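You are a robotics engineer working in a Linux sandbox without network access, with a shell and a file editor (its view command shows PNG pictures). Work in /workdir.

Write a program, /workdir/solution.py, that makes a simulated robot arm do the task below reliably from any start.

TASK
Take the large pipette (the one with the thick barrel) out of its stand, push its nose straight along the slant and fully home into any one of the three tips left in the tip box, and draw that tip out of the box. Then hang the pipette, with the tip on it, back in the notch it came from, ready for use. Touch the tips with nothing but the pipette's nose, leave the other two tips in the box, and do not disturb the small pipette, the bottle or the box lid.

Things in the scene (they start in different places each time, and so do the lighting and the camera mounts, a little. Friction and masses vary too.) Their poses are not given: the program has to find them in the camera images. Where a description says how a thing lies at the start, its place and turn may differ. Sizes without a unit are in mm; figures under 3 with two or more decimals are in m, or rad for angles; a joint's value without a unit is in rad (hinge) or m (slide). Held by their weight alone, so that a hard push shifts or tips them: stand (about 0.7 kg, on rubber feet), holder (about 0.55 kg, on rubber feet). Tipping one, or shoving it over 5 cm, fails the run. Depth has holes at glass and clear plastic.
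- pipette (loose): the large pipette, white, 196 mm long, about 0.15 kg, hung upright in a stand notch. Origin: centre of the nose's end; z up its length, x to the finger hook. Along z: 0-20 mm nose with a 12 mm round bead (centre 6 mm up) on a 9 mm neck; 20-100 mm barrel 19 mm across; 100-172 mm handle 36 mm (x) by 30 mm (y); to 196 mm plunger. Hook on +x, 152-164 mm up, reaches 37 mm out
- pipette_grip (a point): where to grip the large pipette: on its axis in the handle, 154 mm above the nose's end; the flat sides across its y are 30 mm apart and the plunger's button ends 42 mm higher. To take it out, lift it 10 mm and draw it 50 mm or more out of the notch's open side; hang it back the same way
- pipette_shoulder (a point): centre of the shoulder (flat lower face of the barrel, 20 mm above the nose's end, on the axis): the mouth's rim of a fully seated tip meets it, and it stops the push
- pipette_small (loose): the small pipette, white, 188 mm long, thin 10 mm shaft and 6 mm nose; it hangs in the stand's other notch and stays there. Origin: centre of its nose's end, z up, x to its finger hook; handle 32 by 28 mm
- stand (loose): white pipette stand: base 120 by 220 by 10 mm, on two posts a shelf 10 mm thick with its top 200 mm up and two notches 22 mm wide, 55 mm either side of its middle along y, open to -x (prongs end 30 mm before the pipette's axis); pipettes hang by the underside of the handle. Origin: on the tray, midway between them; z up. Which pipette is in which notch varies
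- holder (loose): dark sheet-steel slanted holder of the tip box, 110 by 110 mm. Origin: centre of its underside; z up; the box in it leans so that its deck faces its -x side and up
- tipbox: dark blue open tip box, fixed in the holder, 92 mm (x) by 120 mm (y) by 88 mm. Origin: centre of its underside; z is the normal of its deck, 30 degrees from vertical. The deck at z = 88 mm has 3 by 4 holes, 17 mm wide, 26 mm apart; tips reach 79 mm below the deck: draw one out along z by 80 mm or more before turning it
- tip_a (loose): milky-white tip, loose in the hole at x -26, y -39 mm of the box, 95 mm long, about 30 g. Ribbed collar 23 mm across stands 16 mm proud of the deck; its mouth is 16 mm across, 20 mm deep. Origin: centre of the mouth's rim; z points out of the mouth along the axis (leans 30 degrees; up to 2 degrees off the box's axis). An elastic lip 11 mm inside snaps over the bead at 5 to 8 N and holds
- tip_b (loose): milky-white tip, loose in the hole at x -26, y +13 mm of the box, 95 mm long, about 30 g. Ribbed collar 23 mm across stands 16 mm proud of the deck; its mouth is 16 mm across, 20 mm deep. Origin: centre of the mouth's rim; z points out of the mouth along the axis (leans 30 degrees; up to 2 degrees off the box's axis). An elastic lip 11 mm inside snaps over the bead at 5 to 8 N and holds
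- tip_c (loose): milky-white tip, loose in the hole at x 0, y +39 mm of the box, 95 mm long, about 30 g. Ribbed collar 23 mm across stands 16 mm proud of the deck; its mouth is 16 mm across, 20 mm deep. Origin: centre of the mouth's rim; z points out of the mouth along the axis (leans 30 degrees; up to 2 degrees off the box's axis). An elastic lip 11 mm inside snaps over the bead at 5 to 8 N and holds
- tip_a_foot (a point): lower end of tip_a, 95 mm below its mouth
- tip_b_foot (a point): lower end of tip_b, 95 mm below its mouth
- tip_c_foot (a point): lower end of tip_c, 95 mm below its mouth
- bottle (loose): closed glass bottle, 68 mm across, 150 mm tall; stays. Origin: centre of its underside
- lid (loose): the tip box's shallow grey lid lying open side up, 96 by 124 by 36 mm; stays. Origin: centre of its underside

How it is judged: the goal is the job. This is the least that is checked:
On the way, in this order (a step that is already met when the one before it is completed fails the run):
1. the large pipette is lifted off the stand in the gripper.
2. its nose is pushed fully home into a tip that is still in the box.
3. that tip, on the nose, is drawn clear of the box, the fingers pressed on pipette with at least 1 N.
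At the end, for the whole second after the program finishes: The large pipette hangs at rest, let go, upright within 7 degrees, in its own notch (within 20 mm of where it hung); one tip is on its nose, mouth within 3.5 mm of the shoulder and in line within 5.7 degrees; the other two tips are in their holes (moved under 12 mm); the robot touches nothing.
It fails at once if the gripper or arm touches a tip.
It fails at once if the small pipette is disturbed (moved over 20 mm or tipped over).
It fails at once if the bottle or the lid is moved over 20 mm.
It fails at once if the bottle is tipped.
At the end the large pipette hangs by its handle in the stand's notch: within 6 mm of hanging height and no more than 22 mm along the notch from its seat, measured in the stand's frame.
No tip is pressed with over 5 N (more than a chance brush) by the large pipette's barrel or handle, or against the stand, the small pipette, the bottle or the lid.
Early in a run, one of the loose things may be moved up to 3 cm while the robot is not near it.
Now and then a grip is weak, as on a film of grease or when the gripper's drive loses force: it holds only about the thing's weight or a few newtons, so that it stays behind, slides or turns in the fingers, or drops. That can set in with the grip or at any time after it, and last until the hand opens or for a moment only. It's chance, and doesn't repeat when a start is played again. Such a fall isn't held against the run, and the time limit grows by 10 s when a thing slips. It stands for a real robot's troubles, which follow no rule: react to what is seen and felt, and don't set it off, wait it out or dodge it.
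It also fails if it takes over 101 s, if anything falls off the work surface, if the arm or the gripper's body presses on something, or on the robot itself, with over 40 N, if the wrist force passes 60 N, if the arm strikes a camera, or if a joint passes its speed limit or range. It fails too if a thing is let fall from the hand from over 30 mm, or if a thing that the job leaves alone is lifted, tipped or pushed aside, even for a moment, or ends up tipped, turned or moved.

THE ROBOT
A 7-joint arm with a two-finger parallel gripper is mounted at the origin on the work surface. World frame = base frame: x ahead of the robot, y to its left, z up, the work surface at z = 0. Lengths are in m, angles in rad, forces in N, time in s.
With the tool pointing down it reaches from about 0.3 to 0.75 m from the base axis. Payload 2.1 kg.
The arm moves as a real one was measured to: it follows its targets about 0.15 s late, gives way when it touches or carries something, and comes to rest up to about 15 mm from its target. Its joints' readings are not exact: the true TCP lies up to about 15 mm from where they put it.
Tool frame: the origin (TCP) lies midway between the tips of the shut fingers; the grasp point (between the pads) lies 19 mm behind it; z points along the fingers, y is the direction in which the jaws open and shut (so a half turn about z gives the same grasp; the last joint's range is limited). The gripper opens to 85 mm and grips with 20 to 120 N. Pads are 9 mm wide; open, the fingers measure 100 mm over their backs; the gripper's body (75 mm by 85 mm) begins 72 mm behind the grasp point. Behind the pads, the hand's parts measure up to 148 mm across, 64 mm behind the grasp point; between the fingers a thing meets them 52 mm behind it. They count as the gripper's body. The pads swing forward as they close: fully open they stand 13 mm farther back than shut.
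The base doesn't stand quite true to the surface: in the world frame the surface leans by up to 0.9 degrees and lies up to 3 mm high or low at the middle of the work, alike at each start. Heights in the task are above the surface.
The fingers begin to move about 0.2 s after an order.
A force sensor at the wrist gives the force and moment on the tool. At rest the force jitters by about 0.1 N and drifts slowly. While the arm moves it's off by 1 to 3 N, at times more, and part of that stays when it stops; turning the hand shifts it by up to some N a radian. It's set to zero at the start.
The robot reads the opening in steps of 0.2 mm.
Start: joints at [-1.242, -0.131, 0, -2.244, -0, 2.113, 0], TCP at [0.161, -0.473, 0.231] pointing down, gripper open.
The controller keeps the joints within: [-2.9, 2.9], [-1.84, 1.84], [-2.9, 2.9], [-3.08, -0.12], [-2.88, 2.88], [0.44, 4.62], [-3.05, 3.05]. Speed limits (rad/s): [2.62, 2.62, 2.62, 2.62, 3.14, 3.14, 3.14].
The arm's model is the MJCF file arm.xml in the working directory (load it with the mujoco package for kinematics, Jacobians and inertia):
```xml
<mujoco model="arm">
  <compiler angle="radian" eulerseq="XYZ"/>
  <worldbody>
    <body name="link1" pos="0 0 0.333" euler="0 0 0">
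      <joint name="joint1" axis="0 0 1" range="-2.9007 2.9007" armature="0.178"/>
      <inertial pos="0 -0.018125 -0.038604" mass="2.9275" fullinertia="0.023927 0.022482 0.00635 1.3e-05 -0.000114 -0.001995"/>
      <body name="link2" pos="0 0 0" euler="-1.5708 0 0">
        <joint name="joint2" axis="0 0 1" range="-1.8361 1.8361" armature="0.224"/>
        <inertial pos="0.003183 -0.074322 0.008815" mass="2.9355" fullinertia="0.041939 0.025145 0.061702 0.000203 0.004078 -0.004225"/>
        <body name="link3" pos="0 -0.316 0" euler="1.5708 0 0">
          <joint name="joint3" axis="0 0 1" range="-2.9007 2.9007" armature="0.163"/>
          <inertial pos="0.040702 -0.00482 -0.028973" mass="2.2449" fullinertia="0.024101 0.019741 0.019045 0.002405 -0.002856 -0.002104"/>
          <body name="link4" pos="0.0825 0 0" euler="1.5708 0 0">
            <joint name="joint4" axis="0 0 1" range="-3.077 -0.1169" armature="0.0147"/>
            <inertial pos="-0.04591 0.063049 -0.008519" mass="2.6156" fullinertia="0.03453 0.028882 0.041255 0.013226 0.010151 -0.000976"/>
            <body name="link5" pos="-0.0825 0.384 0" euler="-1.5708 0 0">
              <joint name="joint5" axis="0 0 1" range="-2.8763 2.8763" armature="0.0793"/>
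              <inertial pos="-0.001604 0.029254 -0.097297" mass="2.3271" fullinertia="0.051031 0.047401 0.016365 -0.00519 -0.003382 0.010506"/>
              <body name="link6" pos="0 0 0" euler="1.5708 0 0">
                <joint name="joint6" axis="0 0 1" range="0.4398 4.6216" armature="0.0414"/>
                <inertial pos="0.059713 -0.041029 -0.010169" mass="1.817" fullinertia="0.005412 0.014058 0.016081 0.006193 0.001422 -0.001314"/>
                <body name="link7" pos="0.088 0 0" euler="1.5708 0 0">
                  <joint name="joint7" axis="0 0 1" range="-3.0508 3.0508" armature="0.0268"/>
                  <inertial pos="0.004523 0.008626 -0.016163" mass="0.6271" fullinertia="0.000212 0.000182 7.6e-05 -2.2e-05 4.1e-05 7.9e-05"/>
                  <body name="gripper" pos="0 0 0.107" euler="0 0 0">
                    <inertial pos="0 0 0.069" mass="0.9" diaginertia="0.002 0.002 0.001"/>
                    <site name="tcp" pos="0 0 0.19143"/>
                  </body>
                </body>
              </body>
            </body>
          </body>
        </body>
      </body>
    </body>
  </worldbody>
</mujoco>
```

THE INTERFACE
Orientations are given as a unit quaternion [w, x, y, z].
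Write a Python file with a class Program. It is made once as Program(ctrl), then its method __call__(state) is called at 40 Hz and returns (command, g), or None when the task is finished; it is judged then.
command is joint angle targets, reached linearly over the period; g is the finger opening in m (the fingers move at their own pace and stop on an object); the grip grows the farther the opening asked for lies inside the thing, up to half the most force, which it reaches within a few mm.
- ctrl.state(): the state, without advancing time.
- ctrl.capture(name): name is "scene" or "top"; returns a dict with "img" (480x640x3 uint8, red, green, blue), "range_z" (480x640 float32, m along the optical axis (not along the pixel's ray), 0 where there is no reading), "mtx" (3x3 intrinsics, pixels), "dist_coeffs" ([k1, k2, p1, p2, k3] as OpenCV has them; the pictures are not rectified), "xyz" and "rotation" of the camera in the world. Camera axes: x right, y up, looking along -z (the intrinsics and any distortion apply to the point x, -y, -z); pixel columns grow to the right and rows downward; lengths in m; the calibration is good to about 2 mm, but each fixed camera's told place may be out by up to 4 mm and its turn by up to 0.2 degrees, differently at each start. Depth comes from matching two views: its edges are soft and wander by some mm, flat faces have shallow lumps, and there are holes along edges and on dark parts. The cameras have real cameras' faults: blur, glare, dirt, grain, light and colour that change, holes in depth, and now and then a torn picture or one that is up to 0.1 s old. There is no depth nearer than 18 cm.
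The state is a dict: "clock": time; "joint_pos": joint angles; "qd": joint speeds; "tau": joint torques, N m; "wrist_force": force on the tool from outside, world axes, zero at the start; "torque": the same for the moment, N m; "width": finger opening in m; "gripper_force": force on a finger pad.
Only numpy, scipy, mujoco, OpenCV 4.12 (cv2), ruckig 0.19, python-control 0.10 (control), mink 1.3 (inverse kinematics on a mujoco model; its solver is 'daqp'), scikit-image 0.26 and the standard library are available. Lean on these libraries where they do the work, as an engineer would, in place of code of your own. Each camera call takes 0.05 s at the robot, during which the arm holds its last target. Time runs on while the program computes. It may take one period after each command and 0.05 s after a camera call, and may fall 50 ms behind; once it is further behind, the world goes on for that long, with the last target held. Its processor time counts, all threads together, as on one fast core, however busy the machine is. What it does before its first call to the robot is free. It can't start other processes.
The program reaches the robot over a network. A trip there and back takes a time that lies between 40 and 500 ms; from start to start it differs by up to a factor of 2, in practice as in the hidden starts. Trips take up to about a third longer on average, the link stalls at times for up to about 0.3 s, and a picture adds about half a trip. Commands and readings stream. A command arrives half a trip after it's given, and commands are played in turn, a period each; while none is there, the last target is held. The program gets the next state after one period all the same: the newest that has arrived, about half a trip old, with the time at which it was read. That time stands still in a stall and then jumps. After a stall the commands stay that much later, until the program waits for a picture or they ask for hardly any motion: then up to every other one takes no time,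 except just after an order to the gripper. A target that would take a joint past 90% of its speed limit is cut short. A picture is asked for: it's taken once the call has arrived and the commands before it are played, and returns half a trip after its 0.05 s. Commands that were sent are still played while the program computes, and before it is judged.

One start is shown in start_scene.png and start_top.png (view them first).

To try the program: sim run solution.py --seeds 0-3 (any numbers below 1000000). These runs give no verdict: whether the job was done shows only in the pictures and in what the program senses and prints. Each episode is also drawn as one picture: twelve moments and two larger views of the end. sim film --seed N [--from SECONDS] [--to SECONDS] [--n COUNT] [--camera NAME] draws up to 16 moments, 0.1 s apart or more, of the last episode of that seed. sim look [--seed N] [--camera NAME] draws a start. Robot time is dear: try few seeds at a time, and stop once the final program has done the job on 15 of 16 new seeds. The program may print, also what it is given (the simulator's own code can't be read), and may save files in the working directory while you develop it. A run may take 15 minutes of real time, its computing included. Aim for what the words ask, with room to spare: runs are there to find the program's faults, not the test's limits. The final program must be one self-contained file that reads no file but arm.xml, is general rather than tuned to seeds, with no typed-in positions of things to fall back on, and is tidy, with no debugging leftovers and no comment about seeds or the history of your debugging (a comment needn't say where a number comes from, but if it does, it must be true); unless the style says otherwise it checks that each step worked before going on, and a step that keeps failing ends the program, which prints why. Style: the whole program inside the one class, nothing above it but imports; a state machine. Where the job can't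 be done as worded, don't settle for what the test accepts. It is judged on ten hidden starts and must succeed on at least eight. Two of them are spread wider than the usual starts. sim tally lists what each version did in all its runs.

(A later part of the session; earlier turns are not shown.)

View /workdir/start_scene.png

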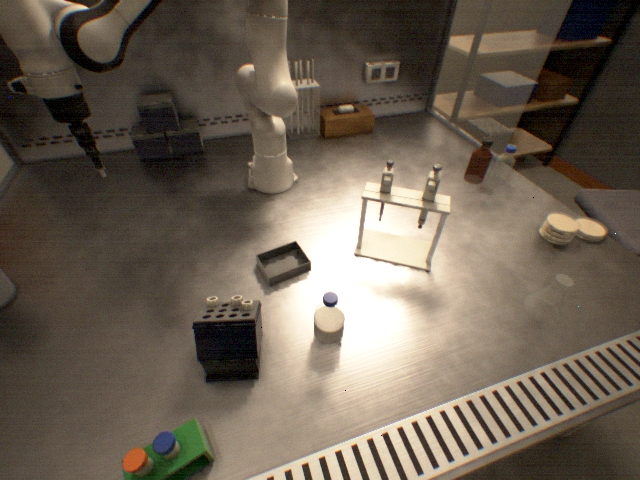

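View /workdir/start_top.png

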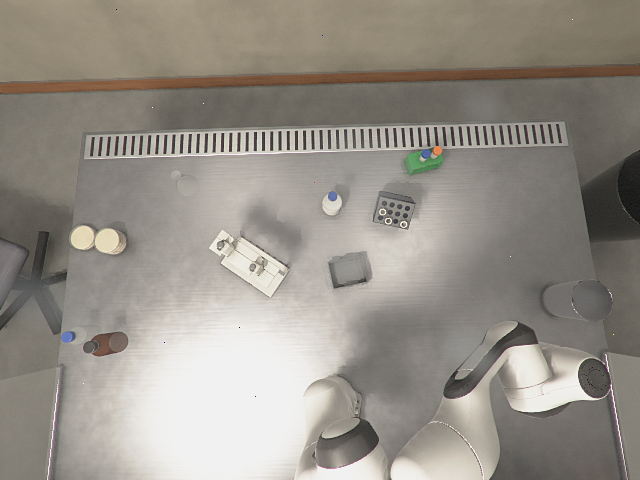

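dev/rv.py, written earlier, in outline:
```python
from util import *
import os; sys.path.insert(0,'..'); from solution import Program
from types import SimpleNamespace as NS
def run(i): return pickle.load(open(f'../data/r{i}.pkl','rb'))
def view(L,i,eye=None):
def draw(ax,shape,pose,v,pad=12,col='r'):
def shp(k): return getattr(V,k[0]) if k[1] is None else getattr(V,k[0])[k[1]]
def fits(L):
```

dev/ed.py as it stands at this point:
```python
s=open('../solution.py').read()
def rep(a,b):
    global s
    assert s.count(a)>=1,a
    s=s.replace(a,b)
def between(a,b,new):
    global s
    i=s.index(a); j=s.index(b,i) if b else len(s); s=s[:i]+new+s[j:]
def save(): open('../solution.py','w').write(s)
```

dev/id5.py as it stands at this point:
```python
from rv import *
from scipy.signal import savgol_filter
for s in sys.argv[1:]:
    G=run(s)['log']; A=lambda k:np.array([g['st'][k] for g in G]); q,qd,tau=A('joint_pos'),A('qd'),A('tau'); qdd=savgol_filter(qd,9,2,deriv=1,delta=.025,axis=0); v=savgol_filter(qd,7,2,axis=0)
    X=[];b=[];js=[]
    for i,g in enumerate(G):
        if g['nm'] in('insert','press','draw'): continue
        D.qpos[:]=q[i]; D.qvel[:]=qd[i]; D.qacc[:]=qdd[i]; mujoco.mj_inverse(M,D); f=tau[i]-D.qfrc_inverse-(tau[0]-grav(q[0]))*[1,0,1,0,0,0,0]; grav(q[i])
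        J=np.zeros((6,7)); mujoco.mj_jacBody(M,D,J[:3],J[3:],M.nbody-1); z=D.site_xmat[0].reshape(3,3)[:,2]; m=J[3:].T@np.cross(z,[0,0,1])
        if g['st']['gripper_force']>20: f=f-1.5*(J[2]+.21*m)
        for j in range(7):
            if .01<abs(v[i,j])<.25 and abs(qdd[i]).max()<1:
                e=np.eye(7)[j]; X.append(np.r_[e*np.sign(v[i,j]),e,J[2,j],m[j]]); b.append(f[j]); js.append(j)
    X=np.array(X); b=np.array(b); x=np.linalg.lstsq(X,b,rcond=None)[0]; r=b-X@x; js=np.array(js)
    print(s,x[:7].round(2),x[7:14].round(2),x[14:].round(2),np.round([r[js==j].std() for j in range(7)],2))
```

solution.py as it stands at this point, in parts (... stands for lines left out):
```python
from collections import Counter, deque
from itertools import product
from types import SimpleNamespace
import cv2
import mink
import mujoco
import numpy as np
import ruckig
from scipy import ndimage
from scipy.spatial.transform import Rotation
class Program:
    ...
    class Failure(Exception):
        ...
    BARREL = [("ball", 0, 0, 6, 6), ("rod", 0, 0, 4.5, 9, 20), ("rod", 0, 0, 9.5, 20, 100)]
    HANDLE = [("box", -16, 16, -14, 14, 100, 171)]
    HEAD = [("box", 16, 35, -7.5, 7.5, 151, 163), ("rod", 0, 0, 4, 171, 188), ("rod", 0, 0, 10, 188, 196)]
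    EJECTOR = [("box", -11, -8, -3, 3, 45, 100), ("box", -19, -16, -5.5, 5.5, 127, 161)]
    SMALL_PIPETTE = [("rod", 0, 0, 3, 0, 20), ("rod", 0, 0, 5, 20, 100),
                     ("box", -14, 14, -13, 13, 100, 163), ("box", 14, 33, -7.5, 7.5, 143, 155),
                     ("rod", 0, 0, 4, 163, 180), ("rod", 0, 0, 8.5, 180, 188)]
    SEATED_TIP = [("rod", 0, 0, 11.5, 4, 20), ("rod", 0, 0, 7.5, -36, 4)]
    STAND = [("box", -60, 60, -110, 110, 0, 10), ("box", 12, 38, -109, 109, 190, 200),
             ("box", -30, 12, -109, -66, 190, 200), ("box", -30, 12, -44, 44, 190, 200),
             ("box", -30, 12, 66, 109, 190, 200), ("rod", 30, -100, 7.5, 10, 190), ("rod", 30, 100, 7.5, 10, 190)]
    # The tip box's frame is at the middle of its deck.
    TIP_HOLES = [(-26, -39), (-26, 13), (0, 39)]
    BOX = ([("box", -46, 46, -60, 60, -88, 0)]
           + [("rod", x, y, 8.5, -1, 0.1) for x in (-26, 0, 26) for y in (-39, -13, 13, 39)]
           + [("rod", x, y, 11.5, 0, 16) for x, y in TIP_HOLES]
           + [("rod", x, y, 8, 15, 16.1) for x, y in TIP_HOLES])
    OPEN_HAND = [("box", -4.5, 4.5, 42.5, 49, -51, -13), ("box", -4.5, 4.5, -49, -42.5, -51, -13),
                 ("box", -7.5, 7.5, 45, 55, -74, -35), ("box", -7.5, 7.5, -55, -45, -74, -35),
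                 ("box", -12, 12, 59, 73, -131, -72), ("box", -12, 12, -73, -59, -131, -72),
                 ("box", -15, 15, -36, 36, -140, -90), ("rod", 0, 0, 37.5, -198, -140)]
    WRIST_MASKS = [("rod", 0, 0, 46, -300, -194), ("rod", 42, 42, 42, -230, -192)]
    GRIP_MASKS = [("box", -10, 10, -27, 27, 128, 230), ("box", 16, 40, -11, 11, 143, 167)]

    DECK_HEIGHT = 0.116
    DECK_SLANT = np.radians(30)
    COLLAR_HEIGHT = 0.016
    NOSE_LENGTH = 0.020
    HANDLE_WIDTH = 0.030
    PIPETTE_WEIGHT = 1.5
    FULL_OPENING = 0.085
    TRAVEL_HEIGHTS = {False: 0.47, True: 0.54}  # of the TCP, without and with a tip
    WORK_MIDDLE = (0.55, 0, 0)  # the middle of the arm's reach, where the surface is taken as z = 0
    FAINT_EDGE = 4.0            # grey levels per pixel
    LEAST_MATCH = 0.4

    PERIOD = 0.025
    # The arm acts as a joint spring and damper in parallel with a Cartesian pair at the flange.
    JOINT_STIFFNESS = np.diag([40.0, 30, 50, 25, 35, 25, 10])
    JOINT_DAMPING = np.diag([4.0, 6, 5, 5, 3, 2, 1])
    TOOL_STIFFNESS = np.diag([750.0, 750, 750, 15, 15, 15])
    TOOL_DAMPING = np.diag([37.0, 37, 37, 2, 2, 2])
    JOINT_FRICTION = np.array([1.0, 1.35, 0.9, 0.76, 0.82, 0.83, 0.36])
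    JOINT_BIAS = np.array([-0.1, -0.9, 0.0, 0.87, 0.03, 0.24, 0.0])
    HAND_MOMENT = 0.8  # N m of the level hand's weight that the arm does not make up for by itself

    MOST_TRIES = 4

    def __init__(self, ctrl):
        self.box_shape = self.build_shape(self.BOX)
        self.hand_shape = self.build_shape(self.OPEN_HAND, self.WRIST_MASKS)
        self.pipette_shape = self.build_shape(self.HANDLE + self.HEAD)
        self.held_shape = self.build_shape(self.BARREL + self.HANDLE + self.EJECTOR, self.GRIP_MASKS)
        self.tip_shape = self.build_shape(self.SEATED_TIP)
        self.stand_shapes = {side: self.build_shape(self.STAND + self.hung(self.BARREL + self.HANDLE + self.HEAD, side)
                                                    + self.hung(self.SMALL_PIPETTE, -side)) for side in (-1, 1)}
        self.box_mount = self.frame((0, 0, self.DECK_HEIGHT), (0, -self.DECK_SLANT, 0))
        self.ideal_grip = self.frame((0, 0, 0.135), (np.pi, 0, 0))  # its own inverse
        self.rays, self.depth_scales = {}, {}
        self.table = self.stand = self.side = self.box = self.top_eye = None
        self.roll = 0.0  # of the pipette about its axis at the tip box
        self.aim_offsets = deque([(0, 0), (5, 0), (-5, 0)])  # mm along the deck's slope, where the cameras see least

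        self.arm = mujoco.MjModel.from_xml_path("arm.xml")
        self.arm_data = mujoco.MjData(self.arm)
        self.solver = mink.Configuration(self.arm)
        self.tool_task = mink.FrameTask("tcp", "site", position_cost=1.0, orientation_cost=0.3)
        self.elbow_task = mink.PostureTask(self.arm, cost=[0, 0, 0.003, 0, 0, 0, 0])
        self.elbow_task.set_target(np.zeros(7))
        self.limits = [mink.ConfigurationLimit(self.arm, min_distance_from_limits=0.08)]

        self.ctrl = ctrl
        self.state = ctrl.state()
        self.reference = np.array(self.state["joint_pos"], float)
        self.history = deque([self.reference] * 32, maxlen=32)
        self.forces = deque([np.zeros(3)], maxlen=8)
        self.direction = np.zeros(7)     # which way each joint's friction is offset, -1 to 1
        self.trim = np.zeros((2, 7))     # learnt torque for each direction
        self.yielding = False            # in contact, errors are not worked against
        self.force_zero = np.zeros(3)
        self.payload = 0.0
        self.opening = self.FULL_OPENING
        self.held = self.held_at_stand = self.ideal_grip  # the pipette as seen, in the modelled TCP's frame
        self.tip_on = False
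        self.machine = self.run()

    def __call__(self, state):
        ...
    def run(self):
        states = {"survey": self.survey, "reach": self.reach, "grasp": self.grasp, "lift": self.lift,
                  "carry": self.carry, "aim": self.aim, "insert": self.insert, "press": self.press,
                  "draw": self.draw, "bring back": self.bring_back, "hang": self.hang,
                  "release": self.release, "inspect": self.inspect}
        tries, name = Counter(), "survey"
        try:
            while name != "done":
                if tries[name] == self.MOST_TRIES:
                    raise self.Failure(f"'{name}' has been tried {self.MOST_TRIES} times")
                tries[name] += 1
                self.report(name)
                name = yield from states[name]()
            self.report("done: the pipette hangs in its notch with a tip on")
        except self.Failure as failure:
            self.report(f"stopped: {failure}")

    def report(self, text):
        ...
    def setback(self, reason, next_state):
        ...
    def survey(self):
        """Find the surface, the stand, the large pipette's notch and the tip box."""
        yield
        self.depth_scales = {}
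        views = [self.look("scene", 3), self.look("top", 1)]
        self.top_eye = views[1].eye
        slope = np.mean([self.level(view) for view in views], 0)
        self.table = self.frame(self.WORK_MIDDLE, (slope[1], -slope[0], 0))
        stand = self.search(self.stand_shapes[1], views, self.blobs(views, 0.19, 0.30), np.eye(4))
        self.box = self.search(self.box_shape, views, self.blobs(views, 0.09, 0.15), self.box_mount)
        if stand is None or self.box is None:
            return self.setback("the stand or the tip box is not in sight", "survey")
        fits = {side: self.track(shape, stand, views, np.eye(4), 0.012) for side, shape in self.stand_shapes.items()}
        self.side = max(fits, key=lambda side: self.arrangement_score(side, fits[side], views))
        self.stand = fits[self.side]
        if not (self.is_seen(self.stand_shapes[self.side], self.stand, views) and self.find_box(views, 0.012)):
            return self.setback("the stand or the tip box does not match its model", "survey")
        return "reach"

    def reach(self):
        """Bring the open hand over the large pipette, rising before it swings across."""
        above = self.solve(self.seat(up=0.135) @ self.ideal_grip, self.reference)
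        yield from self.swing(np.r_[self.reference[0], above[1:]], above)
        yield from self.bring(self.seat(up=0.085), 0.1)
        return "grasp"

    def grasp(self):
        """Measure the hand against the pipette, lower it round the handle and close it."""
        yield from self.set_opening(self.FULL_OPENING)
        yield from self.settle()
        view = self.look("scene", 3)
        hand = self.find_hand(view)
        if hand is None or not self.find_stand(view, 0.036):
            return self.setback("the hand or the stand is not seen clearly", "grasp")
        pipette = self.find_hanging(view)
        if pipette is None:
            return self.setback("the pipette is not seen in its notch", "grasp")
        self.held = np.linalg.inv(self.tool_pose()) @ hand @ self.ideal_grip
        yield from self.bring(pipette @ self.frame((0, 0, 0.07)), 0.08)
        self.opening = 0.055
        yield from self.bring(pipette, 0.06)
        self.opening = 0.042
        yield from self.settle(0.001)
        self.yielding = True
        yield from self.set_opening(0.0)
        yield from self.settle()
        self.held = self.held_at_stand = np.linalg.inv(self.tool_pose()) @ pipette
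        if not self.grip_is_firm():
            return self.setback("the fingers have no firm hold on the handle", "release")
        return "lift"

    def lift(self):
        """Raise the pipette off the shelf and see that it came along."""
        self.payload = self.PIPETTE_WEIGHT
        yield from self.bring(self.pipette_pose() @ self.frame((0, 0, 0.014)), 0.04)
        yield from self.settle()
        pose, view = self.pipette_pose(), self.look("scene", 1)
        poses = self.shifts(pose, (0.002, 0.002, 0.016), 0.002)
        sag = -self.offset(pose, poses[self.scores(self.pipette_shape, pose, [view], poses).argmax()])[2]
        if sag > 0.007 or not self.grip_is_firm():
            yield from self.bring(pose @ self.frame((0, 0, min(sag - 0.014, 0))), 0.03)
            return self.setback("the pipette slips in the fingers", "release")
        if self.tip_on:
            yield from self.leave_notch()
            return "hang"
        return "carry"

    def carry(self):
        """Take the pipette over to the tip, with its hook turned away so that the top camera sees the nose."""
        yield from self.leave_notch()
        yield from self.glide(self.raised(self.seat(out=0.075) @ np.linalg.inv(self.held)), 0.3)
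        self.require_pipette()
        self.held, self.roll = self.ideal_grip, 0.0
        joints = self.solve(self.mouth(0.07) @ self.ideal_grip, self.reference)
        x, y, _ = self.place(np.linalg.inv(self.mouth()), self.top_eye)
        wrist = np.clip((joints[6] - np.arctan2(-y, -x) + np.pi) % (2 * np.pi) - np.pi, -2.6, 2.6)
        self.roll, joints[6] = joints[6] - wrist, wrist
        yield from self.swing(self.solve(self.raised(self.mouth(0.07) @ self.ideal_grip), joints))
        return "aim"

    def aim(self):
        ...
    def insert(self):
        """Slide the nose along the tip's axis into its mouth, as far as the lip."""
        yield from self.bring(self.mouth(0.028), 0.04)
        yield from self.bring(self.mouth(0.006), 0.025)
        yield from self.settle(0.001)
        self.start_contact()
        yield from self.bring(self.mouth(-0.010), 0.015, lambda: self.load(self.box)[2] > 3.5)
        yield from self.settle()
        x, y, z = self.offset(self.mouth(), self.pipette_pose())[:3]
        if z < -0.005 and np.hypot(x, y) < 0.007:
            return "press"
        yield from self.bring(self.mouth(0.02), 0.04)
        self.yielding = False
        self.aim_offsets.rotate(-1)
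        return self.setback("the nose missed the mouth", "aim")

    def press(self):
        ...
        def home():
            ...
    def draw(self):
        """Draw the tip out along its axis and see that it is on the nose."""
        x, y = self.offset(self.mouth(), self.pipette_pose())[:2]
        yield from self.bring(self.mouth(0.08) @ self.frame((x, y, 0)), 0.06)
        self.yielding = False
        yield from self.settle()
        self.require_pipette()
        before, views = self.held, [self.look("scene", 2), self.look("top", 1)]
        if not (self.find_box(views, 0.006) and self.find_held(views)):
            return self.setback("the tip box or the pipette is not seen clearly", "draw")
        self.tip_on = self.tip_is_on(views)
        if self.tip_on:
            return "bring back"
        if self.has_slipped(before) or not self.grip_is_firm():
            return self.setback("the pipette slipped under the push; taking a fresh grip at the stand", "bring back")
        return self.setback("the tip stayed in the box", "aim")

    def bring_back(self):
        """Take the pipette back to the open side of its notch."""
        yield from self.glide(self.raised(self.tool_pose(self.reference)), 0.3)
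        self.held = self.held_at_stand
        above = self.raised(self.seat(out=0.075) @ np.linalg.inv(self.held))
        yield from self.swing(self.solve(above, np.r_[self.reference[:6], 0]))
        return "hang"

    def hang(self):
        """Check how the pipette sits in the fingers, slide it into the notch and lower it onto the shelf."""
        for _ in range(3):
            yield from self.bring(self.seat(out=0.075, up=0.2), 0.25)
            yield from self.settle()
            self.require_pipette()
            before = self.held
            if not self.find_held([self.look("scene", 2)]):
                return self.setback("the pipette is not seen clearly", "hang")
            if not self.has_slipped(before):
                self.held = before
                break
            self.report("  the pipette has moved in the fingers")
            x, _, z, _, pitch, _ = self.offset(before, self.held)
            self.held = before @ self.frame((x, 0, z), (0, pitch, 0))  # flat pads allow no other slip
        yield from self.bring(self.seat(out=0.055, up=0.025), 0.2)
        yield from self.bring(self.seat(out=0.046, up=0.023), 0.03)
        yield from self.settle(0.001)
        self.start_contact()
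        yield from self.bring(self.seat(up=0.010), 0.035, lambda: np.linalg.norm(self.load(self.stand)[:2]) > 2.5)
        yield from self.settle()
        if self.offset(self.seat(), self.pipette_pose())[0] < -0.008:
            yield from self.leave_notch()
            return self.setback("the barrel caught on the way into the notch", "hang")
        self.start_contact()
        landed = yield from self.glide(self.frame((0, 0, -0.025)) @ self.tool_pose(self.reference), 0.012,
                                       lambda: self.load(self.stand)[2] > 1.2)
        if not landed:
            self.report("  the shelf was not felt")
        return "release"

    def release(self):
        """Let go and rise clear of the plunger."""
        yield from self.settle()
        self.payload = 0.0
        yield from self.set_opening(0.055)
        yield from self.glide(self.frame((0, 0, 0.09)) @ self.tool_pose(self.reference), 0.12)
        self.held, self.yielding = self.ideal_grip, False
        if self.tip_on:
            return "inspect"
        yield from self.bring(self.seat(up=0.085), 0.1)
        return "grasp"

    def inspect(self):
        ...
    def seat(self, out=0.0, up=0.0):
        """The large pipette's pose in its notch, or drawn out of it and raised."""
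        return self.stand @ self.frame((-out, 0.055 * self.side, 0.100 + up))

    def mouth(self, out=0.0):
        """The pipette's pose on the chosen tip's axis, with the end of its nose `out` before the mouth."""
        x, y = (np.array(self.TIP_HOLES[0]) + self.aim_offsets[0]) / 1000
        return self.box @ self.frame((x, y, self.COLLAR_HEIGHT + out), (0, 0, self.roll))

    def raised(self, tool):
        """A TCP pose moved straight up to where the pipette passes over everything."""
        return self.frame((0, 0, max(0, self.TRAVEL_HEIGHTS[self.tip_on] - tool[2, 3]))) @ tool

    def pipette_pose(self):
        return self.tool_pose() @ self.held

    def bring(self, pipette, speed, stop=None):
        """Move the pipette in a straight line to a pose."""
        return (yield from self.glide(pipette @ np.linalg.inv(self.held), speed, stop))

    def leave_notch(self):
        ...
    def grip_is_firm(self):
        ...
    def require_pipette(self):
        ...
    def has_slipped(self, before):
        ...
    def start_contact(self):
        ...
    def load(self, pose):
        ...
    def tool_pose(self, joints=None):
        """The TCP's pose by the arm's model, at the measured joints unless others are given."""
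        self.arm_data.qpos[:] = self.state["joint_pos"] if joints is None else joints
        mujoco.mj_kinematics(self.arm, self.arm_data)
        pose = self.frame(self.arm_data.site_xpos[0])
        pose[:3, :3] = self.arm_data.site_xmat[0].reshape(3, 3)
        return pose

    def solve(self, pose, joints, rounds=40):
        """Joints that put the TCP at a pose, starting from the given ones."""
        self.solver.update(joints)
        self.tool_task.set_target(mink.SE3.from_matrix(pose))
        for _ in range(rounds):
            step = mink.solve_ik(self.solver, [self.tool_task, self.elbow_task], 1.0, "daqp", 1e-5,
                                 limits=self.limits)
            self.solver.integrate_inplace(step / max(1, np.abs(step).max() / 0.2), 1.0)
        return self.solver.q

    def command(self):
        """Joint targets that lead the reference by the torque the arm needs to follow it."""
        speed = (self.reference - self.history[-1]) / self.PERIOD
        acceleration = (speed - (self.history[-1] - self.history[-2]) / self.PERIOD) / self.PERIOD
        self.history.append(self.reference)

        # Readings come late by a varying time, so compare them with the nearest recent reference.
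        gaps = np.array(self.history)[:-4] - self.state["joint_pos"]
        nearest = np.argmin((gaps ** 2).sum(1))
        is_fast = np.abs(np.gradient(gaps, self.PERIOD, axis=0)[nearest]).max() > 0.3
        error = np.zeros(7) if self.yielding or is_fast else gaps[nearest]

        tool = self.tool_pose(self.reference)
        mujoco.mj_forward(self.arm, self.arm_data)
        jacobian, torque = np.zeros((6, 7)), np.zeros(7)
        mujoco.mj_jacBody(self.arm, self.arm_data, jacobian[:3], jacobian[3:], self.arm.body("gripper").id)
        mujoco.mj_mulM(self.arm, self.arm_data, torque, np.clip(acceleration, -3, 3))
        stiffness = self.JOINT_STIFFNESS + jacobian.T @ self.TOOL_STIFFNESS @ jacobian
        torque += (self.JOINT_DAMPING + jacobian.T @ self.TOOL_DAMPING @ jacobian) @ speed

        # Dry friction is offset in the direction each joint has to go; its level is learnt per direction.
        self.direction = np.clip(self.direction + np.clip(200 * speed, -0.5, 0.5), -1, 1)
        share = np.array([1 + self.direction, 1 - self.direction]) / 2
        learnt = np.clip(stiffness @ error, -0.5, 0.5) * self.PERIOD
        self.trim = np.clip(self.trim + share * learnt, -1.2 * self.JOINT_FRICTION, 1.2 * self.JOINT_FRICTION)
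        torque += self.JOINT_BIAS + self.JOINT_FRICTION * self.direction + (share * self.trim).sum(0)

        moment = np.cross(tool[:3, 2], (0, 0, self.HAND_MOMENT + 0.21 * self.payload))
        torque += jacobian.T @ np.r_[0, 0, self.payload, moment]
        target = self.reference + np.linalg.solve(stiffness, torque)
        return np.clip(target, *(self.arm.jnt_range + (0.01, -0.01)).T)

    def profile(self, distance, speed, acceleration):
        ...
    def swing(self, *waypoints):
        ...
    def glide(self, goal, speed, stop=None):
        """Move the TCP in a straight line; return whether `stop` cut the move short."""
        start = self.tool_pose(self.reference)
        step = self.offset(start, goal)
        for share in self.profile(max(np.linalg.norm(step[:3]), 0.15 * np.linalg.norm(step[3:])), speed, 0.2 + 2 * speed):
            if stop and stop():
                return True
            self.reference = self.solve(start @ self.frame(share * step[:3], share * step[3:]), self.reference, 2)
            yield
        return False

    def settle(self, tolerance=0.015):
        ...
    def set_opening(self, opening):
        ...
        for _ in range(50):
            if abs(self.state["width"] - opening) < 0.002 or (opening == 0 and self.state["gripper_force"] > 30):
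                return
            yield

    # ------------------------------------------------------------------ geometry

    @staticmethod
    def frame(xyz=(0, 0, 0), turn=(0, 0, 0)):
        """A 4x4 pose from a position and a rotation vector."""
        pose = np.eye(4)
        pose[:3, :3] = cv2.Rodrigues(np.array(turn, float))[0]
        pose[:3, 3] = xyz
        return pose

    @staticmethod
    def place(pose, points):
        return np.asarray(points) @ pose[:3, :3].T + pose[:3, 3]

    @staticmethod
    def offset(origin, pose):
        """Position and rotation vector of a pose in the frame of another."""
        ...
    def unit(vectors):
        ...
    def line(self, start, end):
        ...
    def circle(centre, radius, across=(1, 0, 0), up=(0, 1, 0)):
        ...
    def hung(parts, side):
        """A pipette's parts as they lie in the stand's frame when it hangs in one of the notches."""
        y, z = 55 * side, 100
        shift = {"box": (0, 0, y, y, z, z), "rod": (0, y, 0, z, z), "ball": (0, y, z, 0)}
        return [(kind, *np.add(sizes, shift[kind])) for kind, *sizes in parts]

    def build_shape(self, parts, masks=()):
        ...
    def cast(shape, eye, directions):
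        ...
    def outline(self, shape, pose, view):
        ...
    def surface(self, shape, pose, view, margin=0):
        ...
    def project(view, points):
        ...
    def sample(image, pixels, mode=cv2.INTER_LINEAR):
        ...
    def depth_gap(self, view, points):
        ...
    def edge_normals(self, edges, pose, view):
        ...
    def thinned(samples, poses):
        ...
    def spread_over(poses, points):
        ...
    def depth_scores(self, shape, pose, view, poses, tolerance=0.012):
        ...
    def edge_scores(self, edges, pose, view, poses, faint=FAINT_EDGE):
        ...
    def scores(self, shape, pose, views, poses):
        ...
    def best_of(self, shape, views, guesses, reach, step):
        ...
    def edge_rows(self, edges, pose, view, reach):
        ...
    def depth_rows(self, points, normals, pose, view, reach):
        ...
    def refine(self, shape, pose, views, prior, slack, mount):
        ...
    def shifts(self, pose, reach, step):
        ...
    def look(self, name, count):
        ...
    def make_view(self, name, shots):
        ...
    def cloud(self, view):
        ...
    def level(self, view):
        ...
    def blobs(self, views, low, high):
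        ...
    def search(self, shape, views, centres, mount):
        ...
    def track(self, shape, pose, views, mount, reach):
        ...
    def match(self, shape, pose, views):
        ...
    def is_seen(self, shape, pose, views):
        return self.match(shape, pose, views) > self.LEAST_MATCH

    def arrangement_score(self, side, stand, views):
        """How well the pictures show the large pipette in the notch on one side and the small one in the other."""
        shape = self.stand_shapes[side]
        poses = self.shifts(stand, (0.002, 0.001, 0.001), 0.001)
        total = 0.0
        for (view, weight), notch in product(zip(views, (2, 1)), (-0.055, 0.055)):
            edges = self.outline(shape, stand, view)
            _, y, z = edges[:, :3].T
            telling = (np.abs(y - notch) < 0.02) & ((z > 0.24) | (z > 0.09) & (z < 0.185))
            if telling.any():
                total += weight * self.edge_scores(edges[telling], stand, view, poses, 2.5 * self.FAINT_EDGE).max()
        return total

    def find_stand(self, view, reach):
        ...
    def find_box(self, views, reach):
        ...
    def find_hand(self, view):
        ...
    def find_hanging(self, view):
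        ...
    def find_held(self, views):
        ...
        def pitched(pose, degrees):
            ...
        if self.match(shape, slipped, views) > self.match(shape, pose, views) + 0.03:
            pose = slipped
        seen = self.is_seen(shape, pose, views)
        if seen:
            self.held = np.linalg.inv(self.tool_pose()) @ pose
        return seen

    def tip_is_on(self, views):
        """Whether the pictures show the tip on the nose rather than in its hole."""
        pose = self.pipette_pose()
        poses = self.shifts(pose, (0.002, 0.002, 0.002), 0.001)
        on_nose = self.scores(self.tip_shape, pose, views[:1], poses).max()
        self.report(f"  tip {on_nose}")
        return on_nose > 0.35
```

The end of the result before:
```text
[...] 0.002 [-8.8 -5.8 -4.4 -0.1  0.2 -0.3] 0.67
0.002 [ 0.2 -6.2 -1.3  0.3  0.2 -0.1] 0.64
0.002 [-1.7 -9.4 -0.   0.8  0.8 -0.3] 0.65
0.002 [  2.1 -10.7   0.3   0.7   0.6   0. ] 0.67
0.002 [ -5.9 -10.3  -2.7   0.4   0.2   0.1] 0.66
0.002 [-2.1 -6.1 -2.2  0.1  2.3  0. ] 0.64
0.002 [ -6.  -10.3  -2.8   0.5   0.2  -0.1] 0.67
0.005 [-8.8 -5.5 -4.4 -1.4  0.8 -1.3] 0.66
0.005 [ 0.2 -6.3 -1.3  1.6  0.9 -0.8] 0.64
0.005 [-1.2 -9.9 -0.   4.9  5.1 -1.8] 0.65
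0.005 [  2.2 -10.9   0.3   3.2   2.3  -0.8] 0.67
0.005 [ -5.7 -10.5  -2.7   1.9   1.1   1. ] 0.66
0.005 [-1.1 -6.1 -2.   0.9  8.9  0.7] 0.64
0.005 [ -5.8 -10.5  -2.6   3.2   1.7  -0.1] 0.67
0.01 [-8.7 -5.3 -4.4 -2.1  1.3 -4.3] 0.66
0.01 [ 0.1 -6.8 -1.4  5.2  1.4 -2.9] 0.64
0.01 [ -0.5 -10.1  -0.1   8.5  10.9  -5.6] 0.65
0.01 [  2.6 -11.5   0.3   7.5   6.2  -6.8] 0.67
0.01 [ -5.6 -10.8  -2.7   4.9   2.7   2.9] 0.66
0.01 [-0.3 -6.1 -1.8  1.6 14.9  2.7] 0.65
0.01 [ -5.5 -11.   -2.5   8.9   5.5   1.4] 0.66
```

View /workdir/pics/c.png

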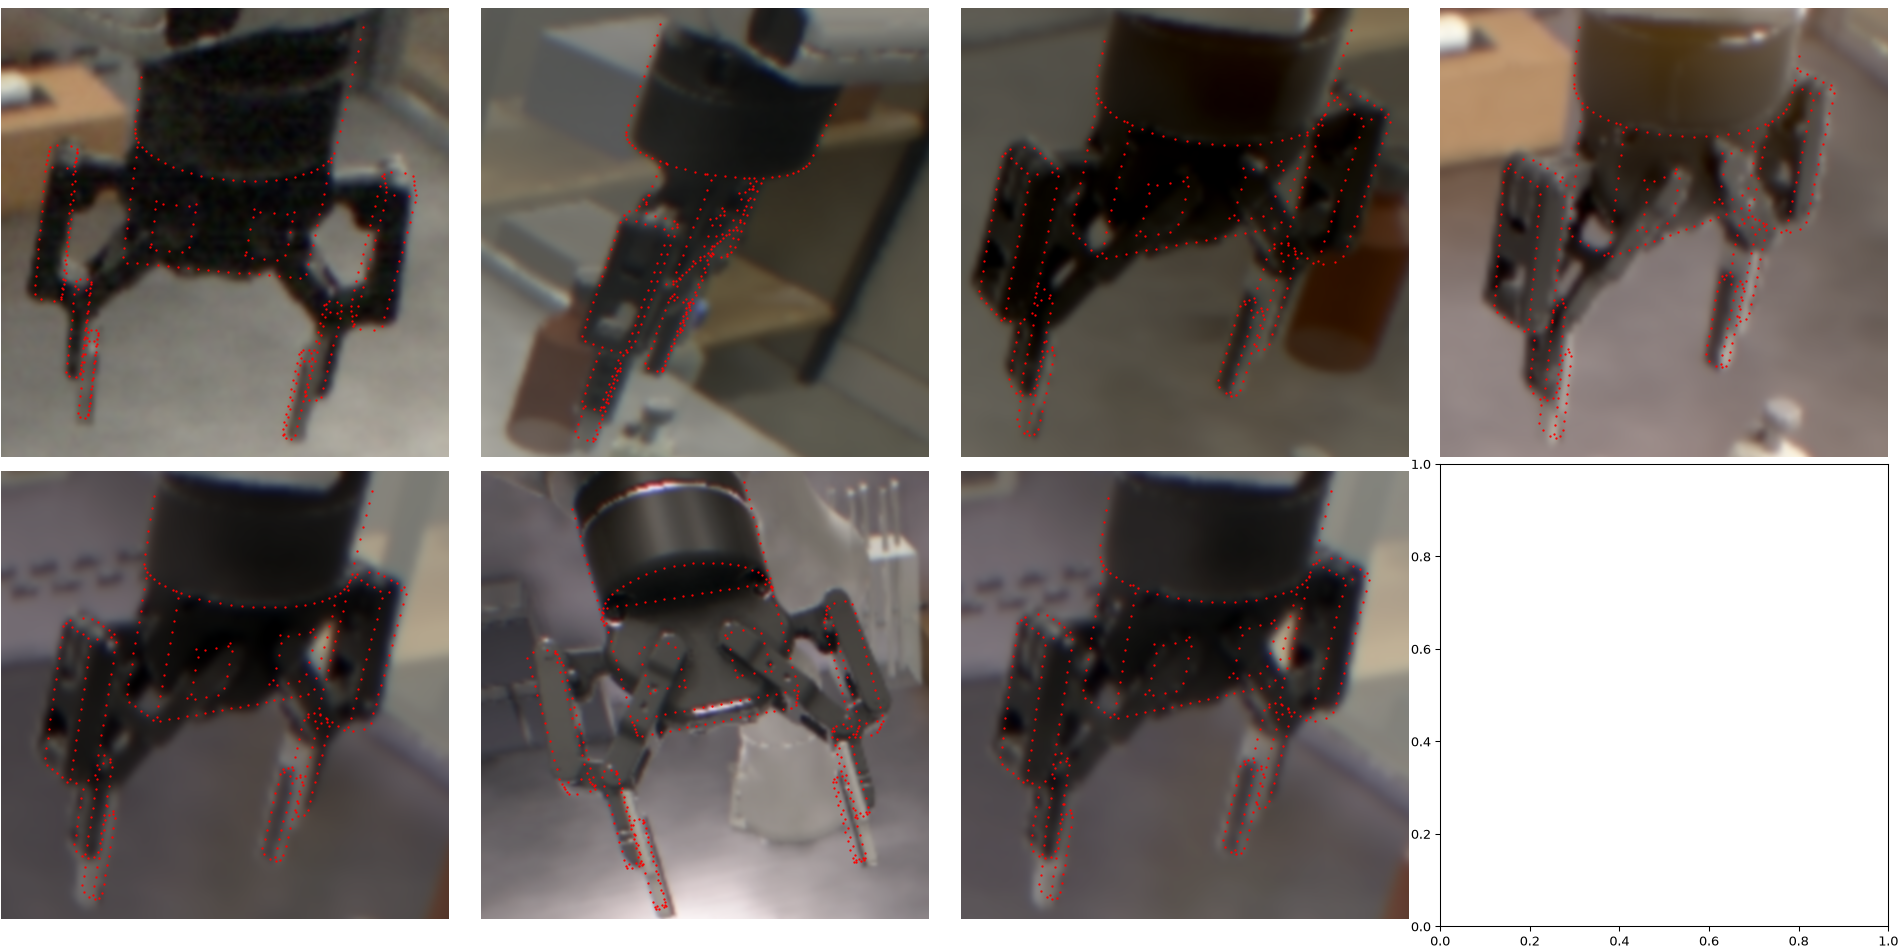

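```bash
cd /workdir/dev; sed -i 's/,J\[2,j\],m\[j\]\])/,m[j],e[1]*np.sign(v[i,j])*abs(gq[1]),e[3]*np.sign(v[i,j])*abs(gq[3])])/; s/; grav(q\[i\])/; D.qvel[:]=0; gq=grav(q[i])/' id5.py; python id5.py 0 2 3 4
cat > t9.py <<'E'
from rv import *
col=V.build_shape([("rod",0,0,11.5,-16,0),("rod",0,0,8,-1,.1)]); hole=V.build_shape([("rod",0,0,8.5,-17,-16)])
for s in sys.argv[1:]:
    L=run(s)
    for f in L['fits']:
        if 'held' in f['key'][0]:
            vs=[view(L,*x) for x in f['views']]; V.held=f['held']; V.find_held(vs); X=V.pipette_pose(); o=(V.offset(f['held'],V.held)*1000).round(1)
            if len(vs)<2: print(s,'hang',o,V.match(V.held_shape,X,vs).round(2)); continue
            P=V.shifts(X,(.002,)*3,.001); v=vs[0]; m=V.mouth()
            e=lambda sh,X,v,P,f=4:V.edge_scores(V.outline(sh,X,v),X,v,P,f).max()
            print(s,round(f['t']),o,np.round([e(V.tip_shape,X,v,P),V.depth_scores(V.tip_shape,X,v,P,.04).max()],2),np.round([e(sh,m,v,[m],10) for v in vs for sh in(col,hole)],2))
E
python t9.py 0 1 2 3
```

```text
0 [0.98 1.1  1.01 0.93 0.82 0.86 0.37] [ 0.02 -0.97  0.31  0.92  0.03  0.29 -0.01] [ 0.67  0.01 -0.01] [0.19 0.21 0.51 0.12 0.08 0.04 0.02]
2 [1.01 1.49 0.99 0.12 0.77 0.85 0.36] [ 0.06 -0.99  0.52  0.92 -0.02  0.24 -0.01] [0.92 0.01 0.03] [0.28 0.26 0.77 0.18 0.31 0.06 0.04]
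3 [1.04 1.27 0.93 0.71 0.93 0.86 0.38] [-0.04 -0.87  0.29  0.8   0.02  0.22 -0.01] [0.52 0.01 0.  ] [0.17 0.21 0.7  0.14 0.09 0.05 0.04]
4 [1.01 1.07 0.9  1.39 0.81 0.84 0.36] [-0.1  -0.87  0.31  0.86  0.01  0.25 -0.01] [ 0.66  0.01 -0.03] [0.27 0.23 0.49 0.17 0.29 0.08 0.03]
0 19 [-1.9 -5.6 11.3 -1.8 21.3 -1.7] [0.25 0.24] [0.36 0.16 0.7  0.72]
0 22 [ 1.3  0.1 -0.1  1.   2.8  1.4] [0.31 0.35] [0.36 0.18 0.72 0.75]
0 34 [-3.3 -0.4  0.  -0.7 13.   4.8] [0.53 0.92] [0.09 0.69 0.33 0.85]
0 hang [ 2.2 -1.1  3.5 -7.7 -3.4  0. ] 0.64
1 21 [ 10.7  -4.9   0.2  -2.6 -26.5   4.5] [0.24 0.27] [0.42 0.26 0.51 0.56]
1 24 [ 0.   0.1  0.4 -3.1 -1.4  7. ] [0.29 0.3 ] [0.41 0.24 0.6  0.57]
1 35 [ 0.4 -0.5 -0.8 -1.9 -1.7  6.3] [0.66 0.85] [0.2  0.65 0.5  0.78]
1 hang [ 1.3 -1.7  2.9 10.3 -3.1 -4.2] 0.66
1 hang [-2.9 -2.5  3.   2.9 19.  -3.1] 0.62
1 hang [-25.   -3.4   7.1  -2.8 159.7 -15.4] 0.67
1 hang [  0.5  -2.2   0.4   2.5 -17.7  -7.5] 0.65
2 20 [ -8.5  -7.3   2.2 -16.6  22.3  -6.9] [0.18 0.23] [0.36 0.3  0.73 0.76]
2 24 [ 0.   0.1  1.1  3.1  0.7 -4.2] [0.28 0.28] [0.36 0.3  0.67 0.73]
2 34 [-2.6  0.3 -0.5  6.  16.9 -3.5] [0.53 0.86] [0.08 0.7  0.46 0.8 ]
2 hang [ 0.3  0.8  1.   9.8  0.2 -0.6] 0.67
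3 21 [  4.9  -5.    4.3   6.6   6.1 -10.4] [0.24 0.26] [0.45 0.32 0.75 0.63]
3 24 [ -0.2   0.5   0.1   2.1  -1.9 -10.4] [0.31 0.29] [0.43 0.29 0.69 0.62]
3 35 [-0.7 -1.3 -0.1 -4.8 12.7 -9.1] [0.63 0.94] [0.18 0.85 0.54 0.89]
3 hang [ 1.8  2.1  1.1 14.1  7.3  0.5] 0.71
```

```bash
cd /workdir/dev; python - <<'E'
from ed import *
import ed
between("    OPEN_HAND =","    WRIST_MASKS",'''    OPEN_FINGER = [(-4.5, 4.5, 42.5, 47, -51, -13), (-4.5, 4.5, 48, 54, -74, -33),
                   (-10, 10, 59, 70, -127, -71), (-16, 16, 11, 26, -119, -100)]
    OPEN_HAND = ([("box", -11, 11, -36, 36, -140, -91), ("rod", 0, 0, 37.5, -198, -140)]
                 + [("box", *sizes) for sizes in OPEN_FINGER]
                 + [("box", x0, x1, -y1, -y0, z0, z1) for x0, x1, y0, y1, z0, z1 in OPEN_FINGER])
''')
between("    JOINT_FRICTION","    HAND_MOMENT",'''    JOINT_FRICTION = np.array([1.0, 1.45, 0.92, 0.76, 0.82, 0.85, 0.36])
    JOINT_BIAS = np.array([-0.05, -0.98, -0.1, 0.87, 0.02, 0.25, 0.0])
''')
rep("HAND_MOMENT = 0.8","HAND_MOMENT = 0.7")
rep("\n    MOST_TRIES","    WRIST_RANGE = (0.23, 0.70)  # from the shoulder, between a folded and a nearly straight elbow\n\n    MOST_TRIES")
rep("        self.ideal_grip = self.frame((0, 0, 0.135), (np.pi, 0, 0))  # its own inverse\n","")
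rep("        self.held = self.held_at_stand = self.ideal_grip  # the pipette as seen, in the modelled TCP's frame","        self.ideal_grip = self.grip(0.0)\n        self.held = self.held_at_stand = self.ideal_grip  # the pipette as seen, in the modelled TCP's frame")
rep("min_distance_from_limits=0.08","min_distance_from_limits=0.06")
rep("        self.tip_shape = self.build_shape(self.SEATED_TIP)\n","        self.tip_shape = self.build_shape(self.SEATED_TIP)\n        self.collar_shape = self.build_shape(self.COLLAR)\n        self.hole_shape = self.build_shape(self.EMPTY_HOLE)\n")
rep("    STAND = ",'''    COLLAR = [("rod", 0, 0, 11.5, -16, 0), ("rod", 0, 0, 8, -1, 0.1)]
    EMPTY_HOLE = [("rod", 0, 0, 8.5, -17, -16)]
    STAND = ''')
rep("        self.roll = 0.0  #","        self.hole = self.TIP_HOLES[0]\n        self.roll = 0.0  #")
rep("np.array(self.TIP_HOLES[0])","np.array(self.hole)")
rep('''model", "survey")
''','''model", "survey")
        self.choose_grip_and_tip()
''')
between("        above = self.solve(self.seat(up=0.135)",'        return "grasp"','''        above = self.solve(self.over_stand(0, 0.135), self.reference)
        yield from self.swing(np.r_[self.reference[0], above[1:]], above)
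''')
rep("        yield from self.set_opening(self.FULL_OPENING)\n","        self.opening = self.FULL_OPENING\n        yield from self.glide(self.over_stand(0, 0.085), 0.1)\n        yield from self.set_opening(self.FULL_OPENING)\n")
rep("yield from self.bring(pipette @ self.frame((0, 0, 0.07)), 0.08)","yield from self.glide(self.over_stand(0, 0.07), 0.08)")
rep('''        yield from self.bring(self.seat(up=0.085), 0.1)
        return "grasp"''','        return "grasp"')
rep('''        if self.tip_on:
            return "inspect"
        return "grasp"''','        return "inspect" if self.tip_on else "grasp"')
rep("            yield from self.bring(self.seat(up=0.085), 0.1)\n","")
rep("self.raised(self.seat(out=0.075) @ np.linalg.inv(self.held))","self.over_stand(0.075, self.travel_height() - self.HANGING_HEIGHT)")
rep("yield from self.bring(self.seat(out=0.075, up=0.2), 0.25)","yield from self.glide(self.over_stand(0.075, 0.2), 0.25)")
rep("self.solve(self.mouth(0.07) @ self.ideal_grip, self.reference)","self.solve(self.tool_for(self.mouth(0.07)), self.reference)")
rep("self.raised(self.mouth(0.07) @ self.ideal_grip)","self.over_box()")
rep("self.raised(self.tool_pose(self.reference))","self.over_box()")
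rep("0.100 + up","self.HANGING_HEIGHT + up"); rep("0.055 * self.side","self.NOTCH_OFFSET * self.side")
rep("(-0.055, 0.055)","(-self.NOTCH_OFFSET, self.NOTCH_OFFSET)")
rep('''    @staticmethod
    def hung(parts''','''    def hung(self, parts'''); rep("y, z = 55 * side, 100","y, z = 1000 * self.NOTCH_OFFSET * side, 1000 * self.HANGING_HEIGHT")
between("    TRAVEL_HEIGHTS","    WORK_MIDDLE",'''    NOTCH_OFFSET = 0.055
    HANGING_HEIGHT = 0.100      # of the nose
    CLEAR_HEIGHT = 0.325        # above the small pipette, the tallest thing
    TIP_OVERHANG = 0.075        # beyond the nose
''')
between("    def raised(","    def pipette_pose",'''    def grip(self, lean):
        """The pipette's pose in the tool's frame when the hand leans toward the notch's open side."""
        return (self.frame((0, 0, -0.019), (np.pi, 0, 0)) @ self.frame(turn=(0, lean, 0))
                @ self.frame((0, 0, -0.155)))

    @staticmethod
    def stretch(tool):
        """About how far the wrist is from the shoulder when the TCP is at a pose."""
        axis = tool[:3, 2]
        arm = tool[:3, 3] - 0.298 * axis - (0, 0, 0.333)
        return np.hypot(arm @ axis, np.linalg.norm(np.cross(arm, axis)) - 0.088)

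    def choose_grip_and_tip(self):
        """Lean the hand only as far as reach demands, and take the farther tip if the box stands close."""
        for lean in np.radians(range(0, 25, 2)):
            self.held = self.ideal_grip = self.grip(lean)
            if self.stretch(self.tool_for(self.seat(up=0.014))) < self.WRIST_RANGE[1]:
                break
        if self.stretch(self.tool_for(self.mouth(0.09))) < self.WRIST_RANGE[0]:
            self.hole = self.TIP_HOLES[2]

    def travel_height(self):
        return self.CLEAR_HEIGHT + self.TIP_OVERHANG * self.tip_on

    def over_stand(self, out, up):
        """The TCP's pose for a place over the notch, moved farther out of its open side if reach demands."""
        for extra in np.arange(0, 0.3, 0.005):
            tool = self.tool_for(self.seat(out + extra, up))
            if self.stretch(tool) < self.WRIST_RANGE[1] - 0.005:
                return tool
        raise self.Failure("the space over the stand is out of reach")

    def over_box(self):
        pipette = self.mouth(0.07)
        pipette[2, 3] = self.travel_height()
        return self.tool_for(pipette)

    def tool_for(self, pipette):
        return pipette @ np.linalg.inv(self.held)

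''')
rep("self.glide(pipette @ np.linalg.inv(self.held), speed","self.glide(self.tool_for(pipette), speed")
between("        for _ in range(rounds):","    def command",'''        for _ in range(60):
            step = mink.solve_ik(self.solver, [self.tool_task, self.elbow_task], 1.0, "daqp", 1e-5,
                                 limits=self.limits)
            self.solver.integrate_inplace(step / max(1, np.abs(step).max() / 0.2), 1.0)
            if np.abs(step).max() < 1e-3:
                break
        if np.linalg.norm(self.tool_task.compute_error(self.solver) * self.tool_task.cost) > 0.004:
            raise self.Failure("a pose is out of the arm's reach")
        return self.solver.q

''')
rep("joints, rounds=40","joints"); rep("self.reference, 2)","self.reference)")
rep("        self.arm_data = mujoco.MjData","        self.arm.jnt_range[3, 1] = -0.55  # keeps the elbow short of straight\n        self.arm_data = mujoco.MjData")
between("    def tip_is_on",None,'''    def tip_is_on(self, view):
        """Whether two of three signs show: the tip's outline on the nose, its depth there, and its empty hole."""
        def outline_score(shape, pose, faint):
            poses = self.shifts(pose, (0.001,) * 3, 0.001)
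            return self.edge_scores(self.outline(shape, pose, view), pose, view, poses, faint).max()

        pipette, mouth = self.pipette_pose(), self.mouth()
        hole, collar = (outline_score(shape, mouth, self.CLEAR_EDGE) for shape in (self.hole_shape, self.collar_shape))
        return sum([outline_score(self.tip_shape, pipette, self.FAINT_EDGE) > 0.4,
                    self.depth_scores(self.tip_shape, pipette, view, [pipette], 0.04)[0] > 0.55,
                    hole > collar + 0.2]) >= 2
''')
rep("self.tip_is_on(views)","self.tip_is_on(views[0])"); rep("2.5 * self.FAINT_EDGE","self.CLEAR_EDGE"); rep("    LEAST_MATCH","    CLEAR_EDGE = 10.0\n    LEAST_MATCH")
rep("(np.array(self.hole) + self.aim_offsets[0]) / 1000","np.array(self.hole) / 1000")
rep("deque([(0, 0), (5, 0), (-5, 0)])  # mm along the deck's slope, where the cameras see least","deque([0, 0.005, -0.005])  # along the deck's slope, where the cameras see least")
rep('''        yield from self.bring(self.mouth(0.028), 0.04)''','''        self.held = self.held @ self.frame(self.aim_offsets[0] * self.box[:3, 0] @ self.mouth()[:3, :3])
        yield from self.bring(self.mouth(0.028), 0.04)''')
save()
E
cat > t10.py <<'E'
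from rv import *
rng=np.random.default_rng(1); bad=0
for n in range(120):
    st=dict(joint_pos=np.array([-1.242,-.131,0,-2.244,0,2.113,0]),clock=0,qd=np.zeros(7),width=.03,gripper_force=50)
    P=Program(NS(state=lambda:st)); F=P.frame
    while 1:
        sx,sy,sa=rng.uniform(.38,.7),rng.uniform(.1,.46),rng.uniform(-.9,.9)
        if np.hypot(sx,sy)<.76: break
    bx,by,ba=rng.uniform(.48,.7),rng.uniform(-.3,-.04),rng.uniform(-1.05,.2)
    P.stand=F((sx,sy,0),(0,0,sa)); P.side=rng.choice([-1,1]); P.box=F((bx,by,0),(0,0,ba))@P.box_mount; P.choose_grip_and_tip()
    def job():
        yield from P.reach(); yield from P.glide(P.over_stand(0,.085),.1); yield from P.glide(P.over_stand(0,.07),.1); yield from P.bring(P.seat(),.06); yield from P.bring(P.seat(up=.014),.06)
        P.held_at_stand=P.held; P.c=1; yield from P.carry(); yield from P.bring(P.mouth(.07),.25); yield from P.bring(P.mouth(-.02),.1); yield from P.bring(P.mouth(.08),.1); P.tip_on=True
        yield from P.bring_back(); yield from P.glide(P.over_stand(.075,.2),.25); yield from P.bring(P.seat(.055,.025),.2)
    Q=[];C=[]; cl=1; P.c=0
    try:
        for _ in job():
            Q.append(P.reference); st['joint_pos']=P.history[-8]; C.append(P.command())
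            T=P.tool_pose(P.reference); pts=P.place(np.linalg.inv(P.stand)@T@P.held,[(0,0,z) for z in np.linspace(-.075*P.tip_on,.2,12)])
            if P.c: cl=min(cl,np.linalg.norm(np.maximum(abs(pts)-(.03,.11,.2),0),axis=1).min()+.01,np.linalg.norm(np.maximum(abs(pts-(0,-.055*P.side,0))-(.03,.014,.29),0),axis=1).min())
        Q=np.array(Q); v=abs(np.diff(Q,axis=0)).max(0)*40/[2.62,2.62,2.62,2.62,3.14,3.14,3.14]
        if v.max()>.66 or cl<.033 or n<3: print(n,np.round([sx,sy,sa,bx,by,ba],2),v,round(cl,3),P.hole,round(P.ideal_grip[0,2],2))
    except P.Failure as e: print(n,np.round([sx,sy,sa,bx,by,ba],2),e,len(Q),P.reference,P.hole,round(P.ideal_grip[0,2],2))
E
OMP_NUM_THREADS=1 python t10.py
```

```text
Traceback (most recent call last):
  File "/workdir/dev/t10.py", line 17, in <module>
    for _ in job():
             ~~~^^
  File "/workdir/dev/t10.py", line 13, in job
    P.held_at_stand=P.held; P.c=1; yield from P.carry(); yield from P.bring(P.mouth(.07),.25); yield from P.bring(P.mouth(-.02),.1); yield from P.bring(P.mouth(.08),.1); P.tip_on=True
                                   ^^^^^^^^^^^^^^^^^^^^
  File "/workdir/dev/../solution.py", line 238, in carry
    x, y, _ = self.place(np.linalg.inv(self.mouth()), self.top_eye)
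              ~~~~~~~~~~^^^^^^^^^^^^^^^^^^^^^^^^^^^^^^^^^^^^^^^^^^^
  File "/workdir/dev/../solution.py", line 566, in place
    return np.asarray(points) @ pose[:3, :3].T + pose[:3, 3]
           ~~~~~~~~~~~~~~~~~~~^~~~~~~~~~~~~~~~
ValueError: matmul: Input operand 0 does not have enough dimensions (has 0, gufunc core with signature (n?,k),(k,m?)->(n?,m?) requires 1)
```

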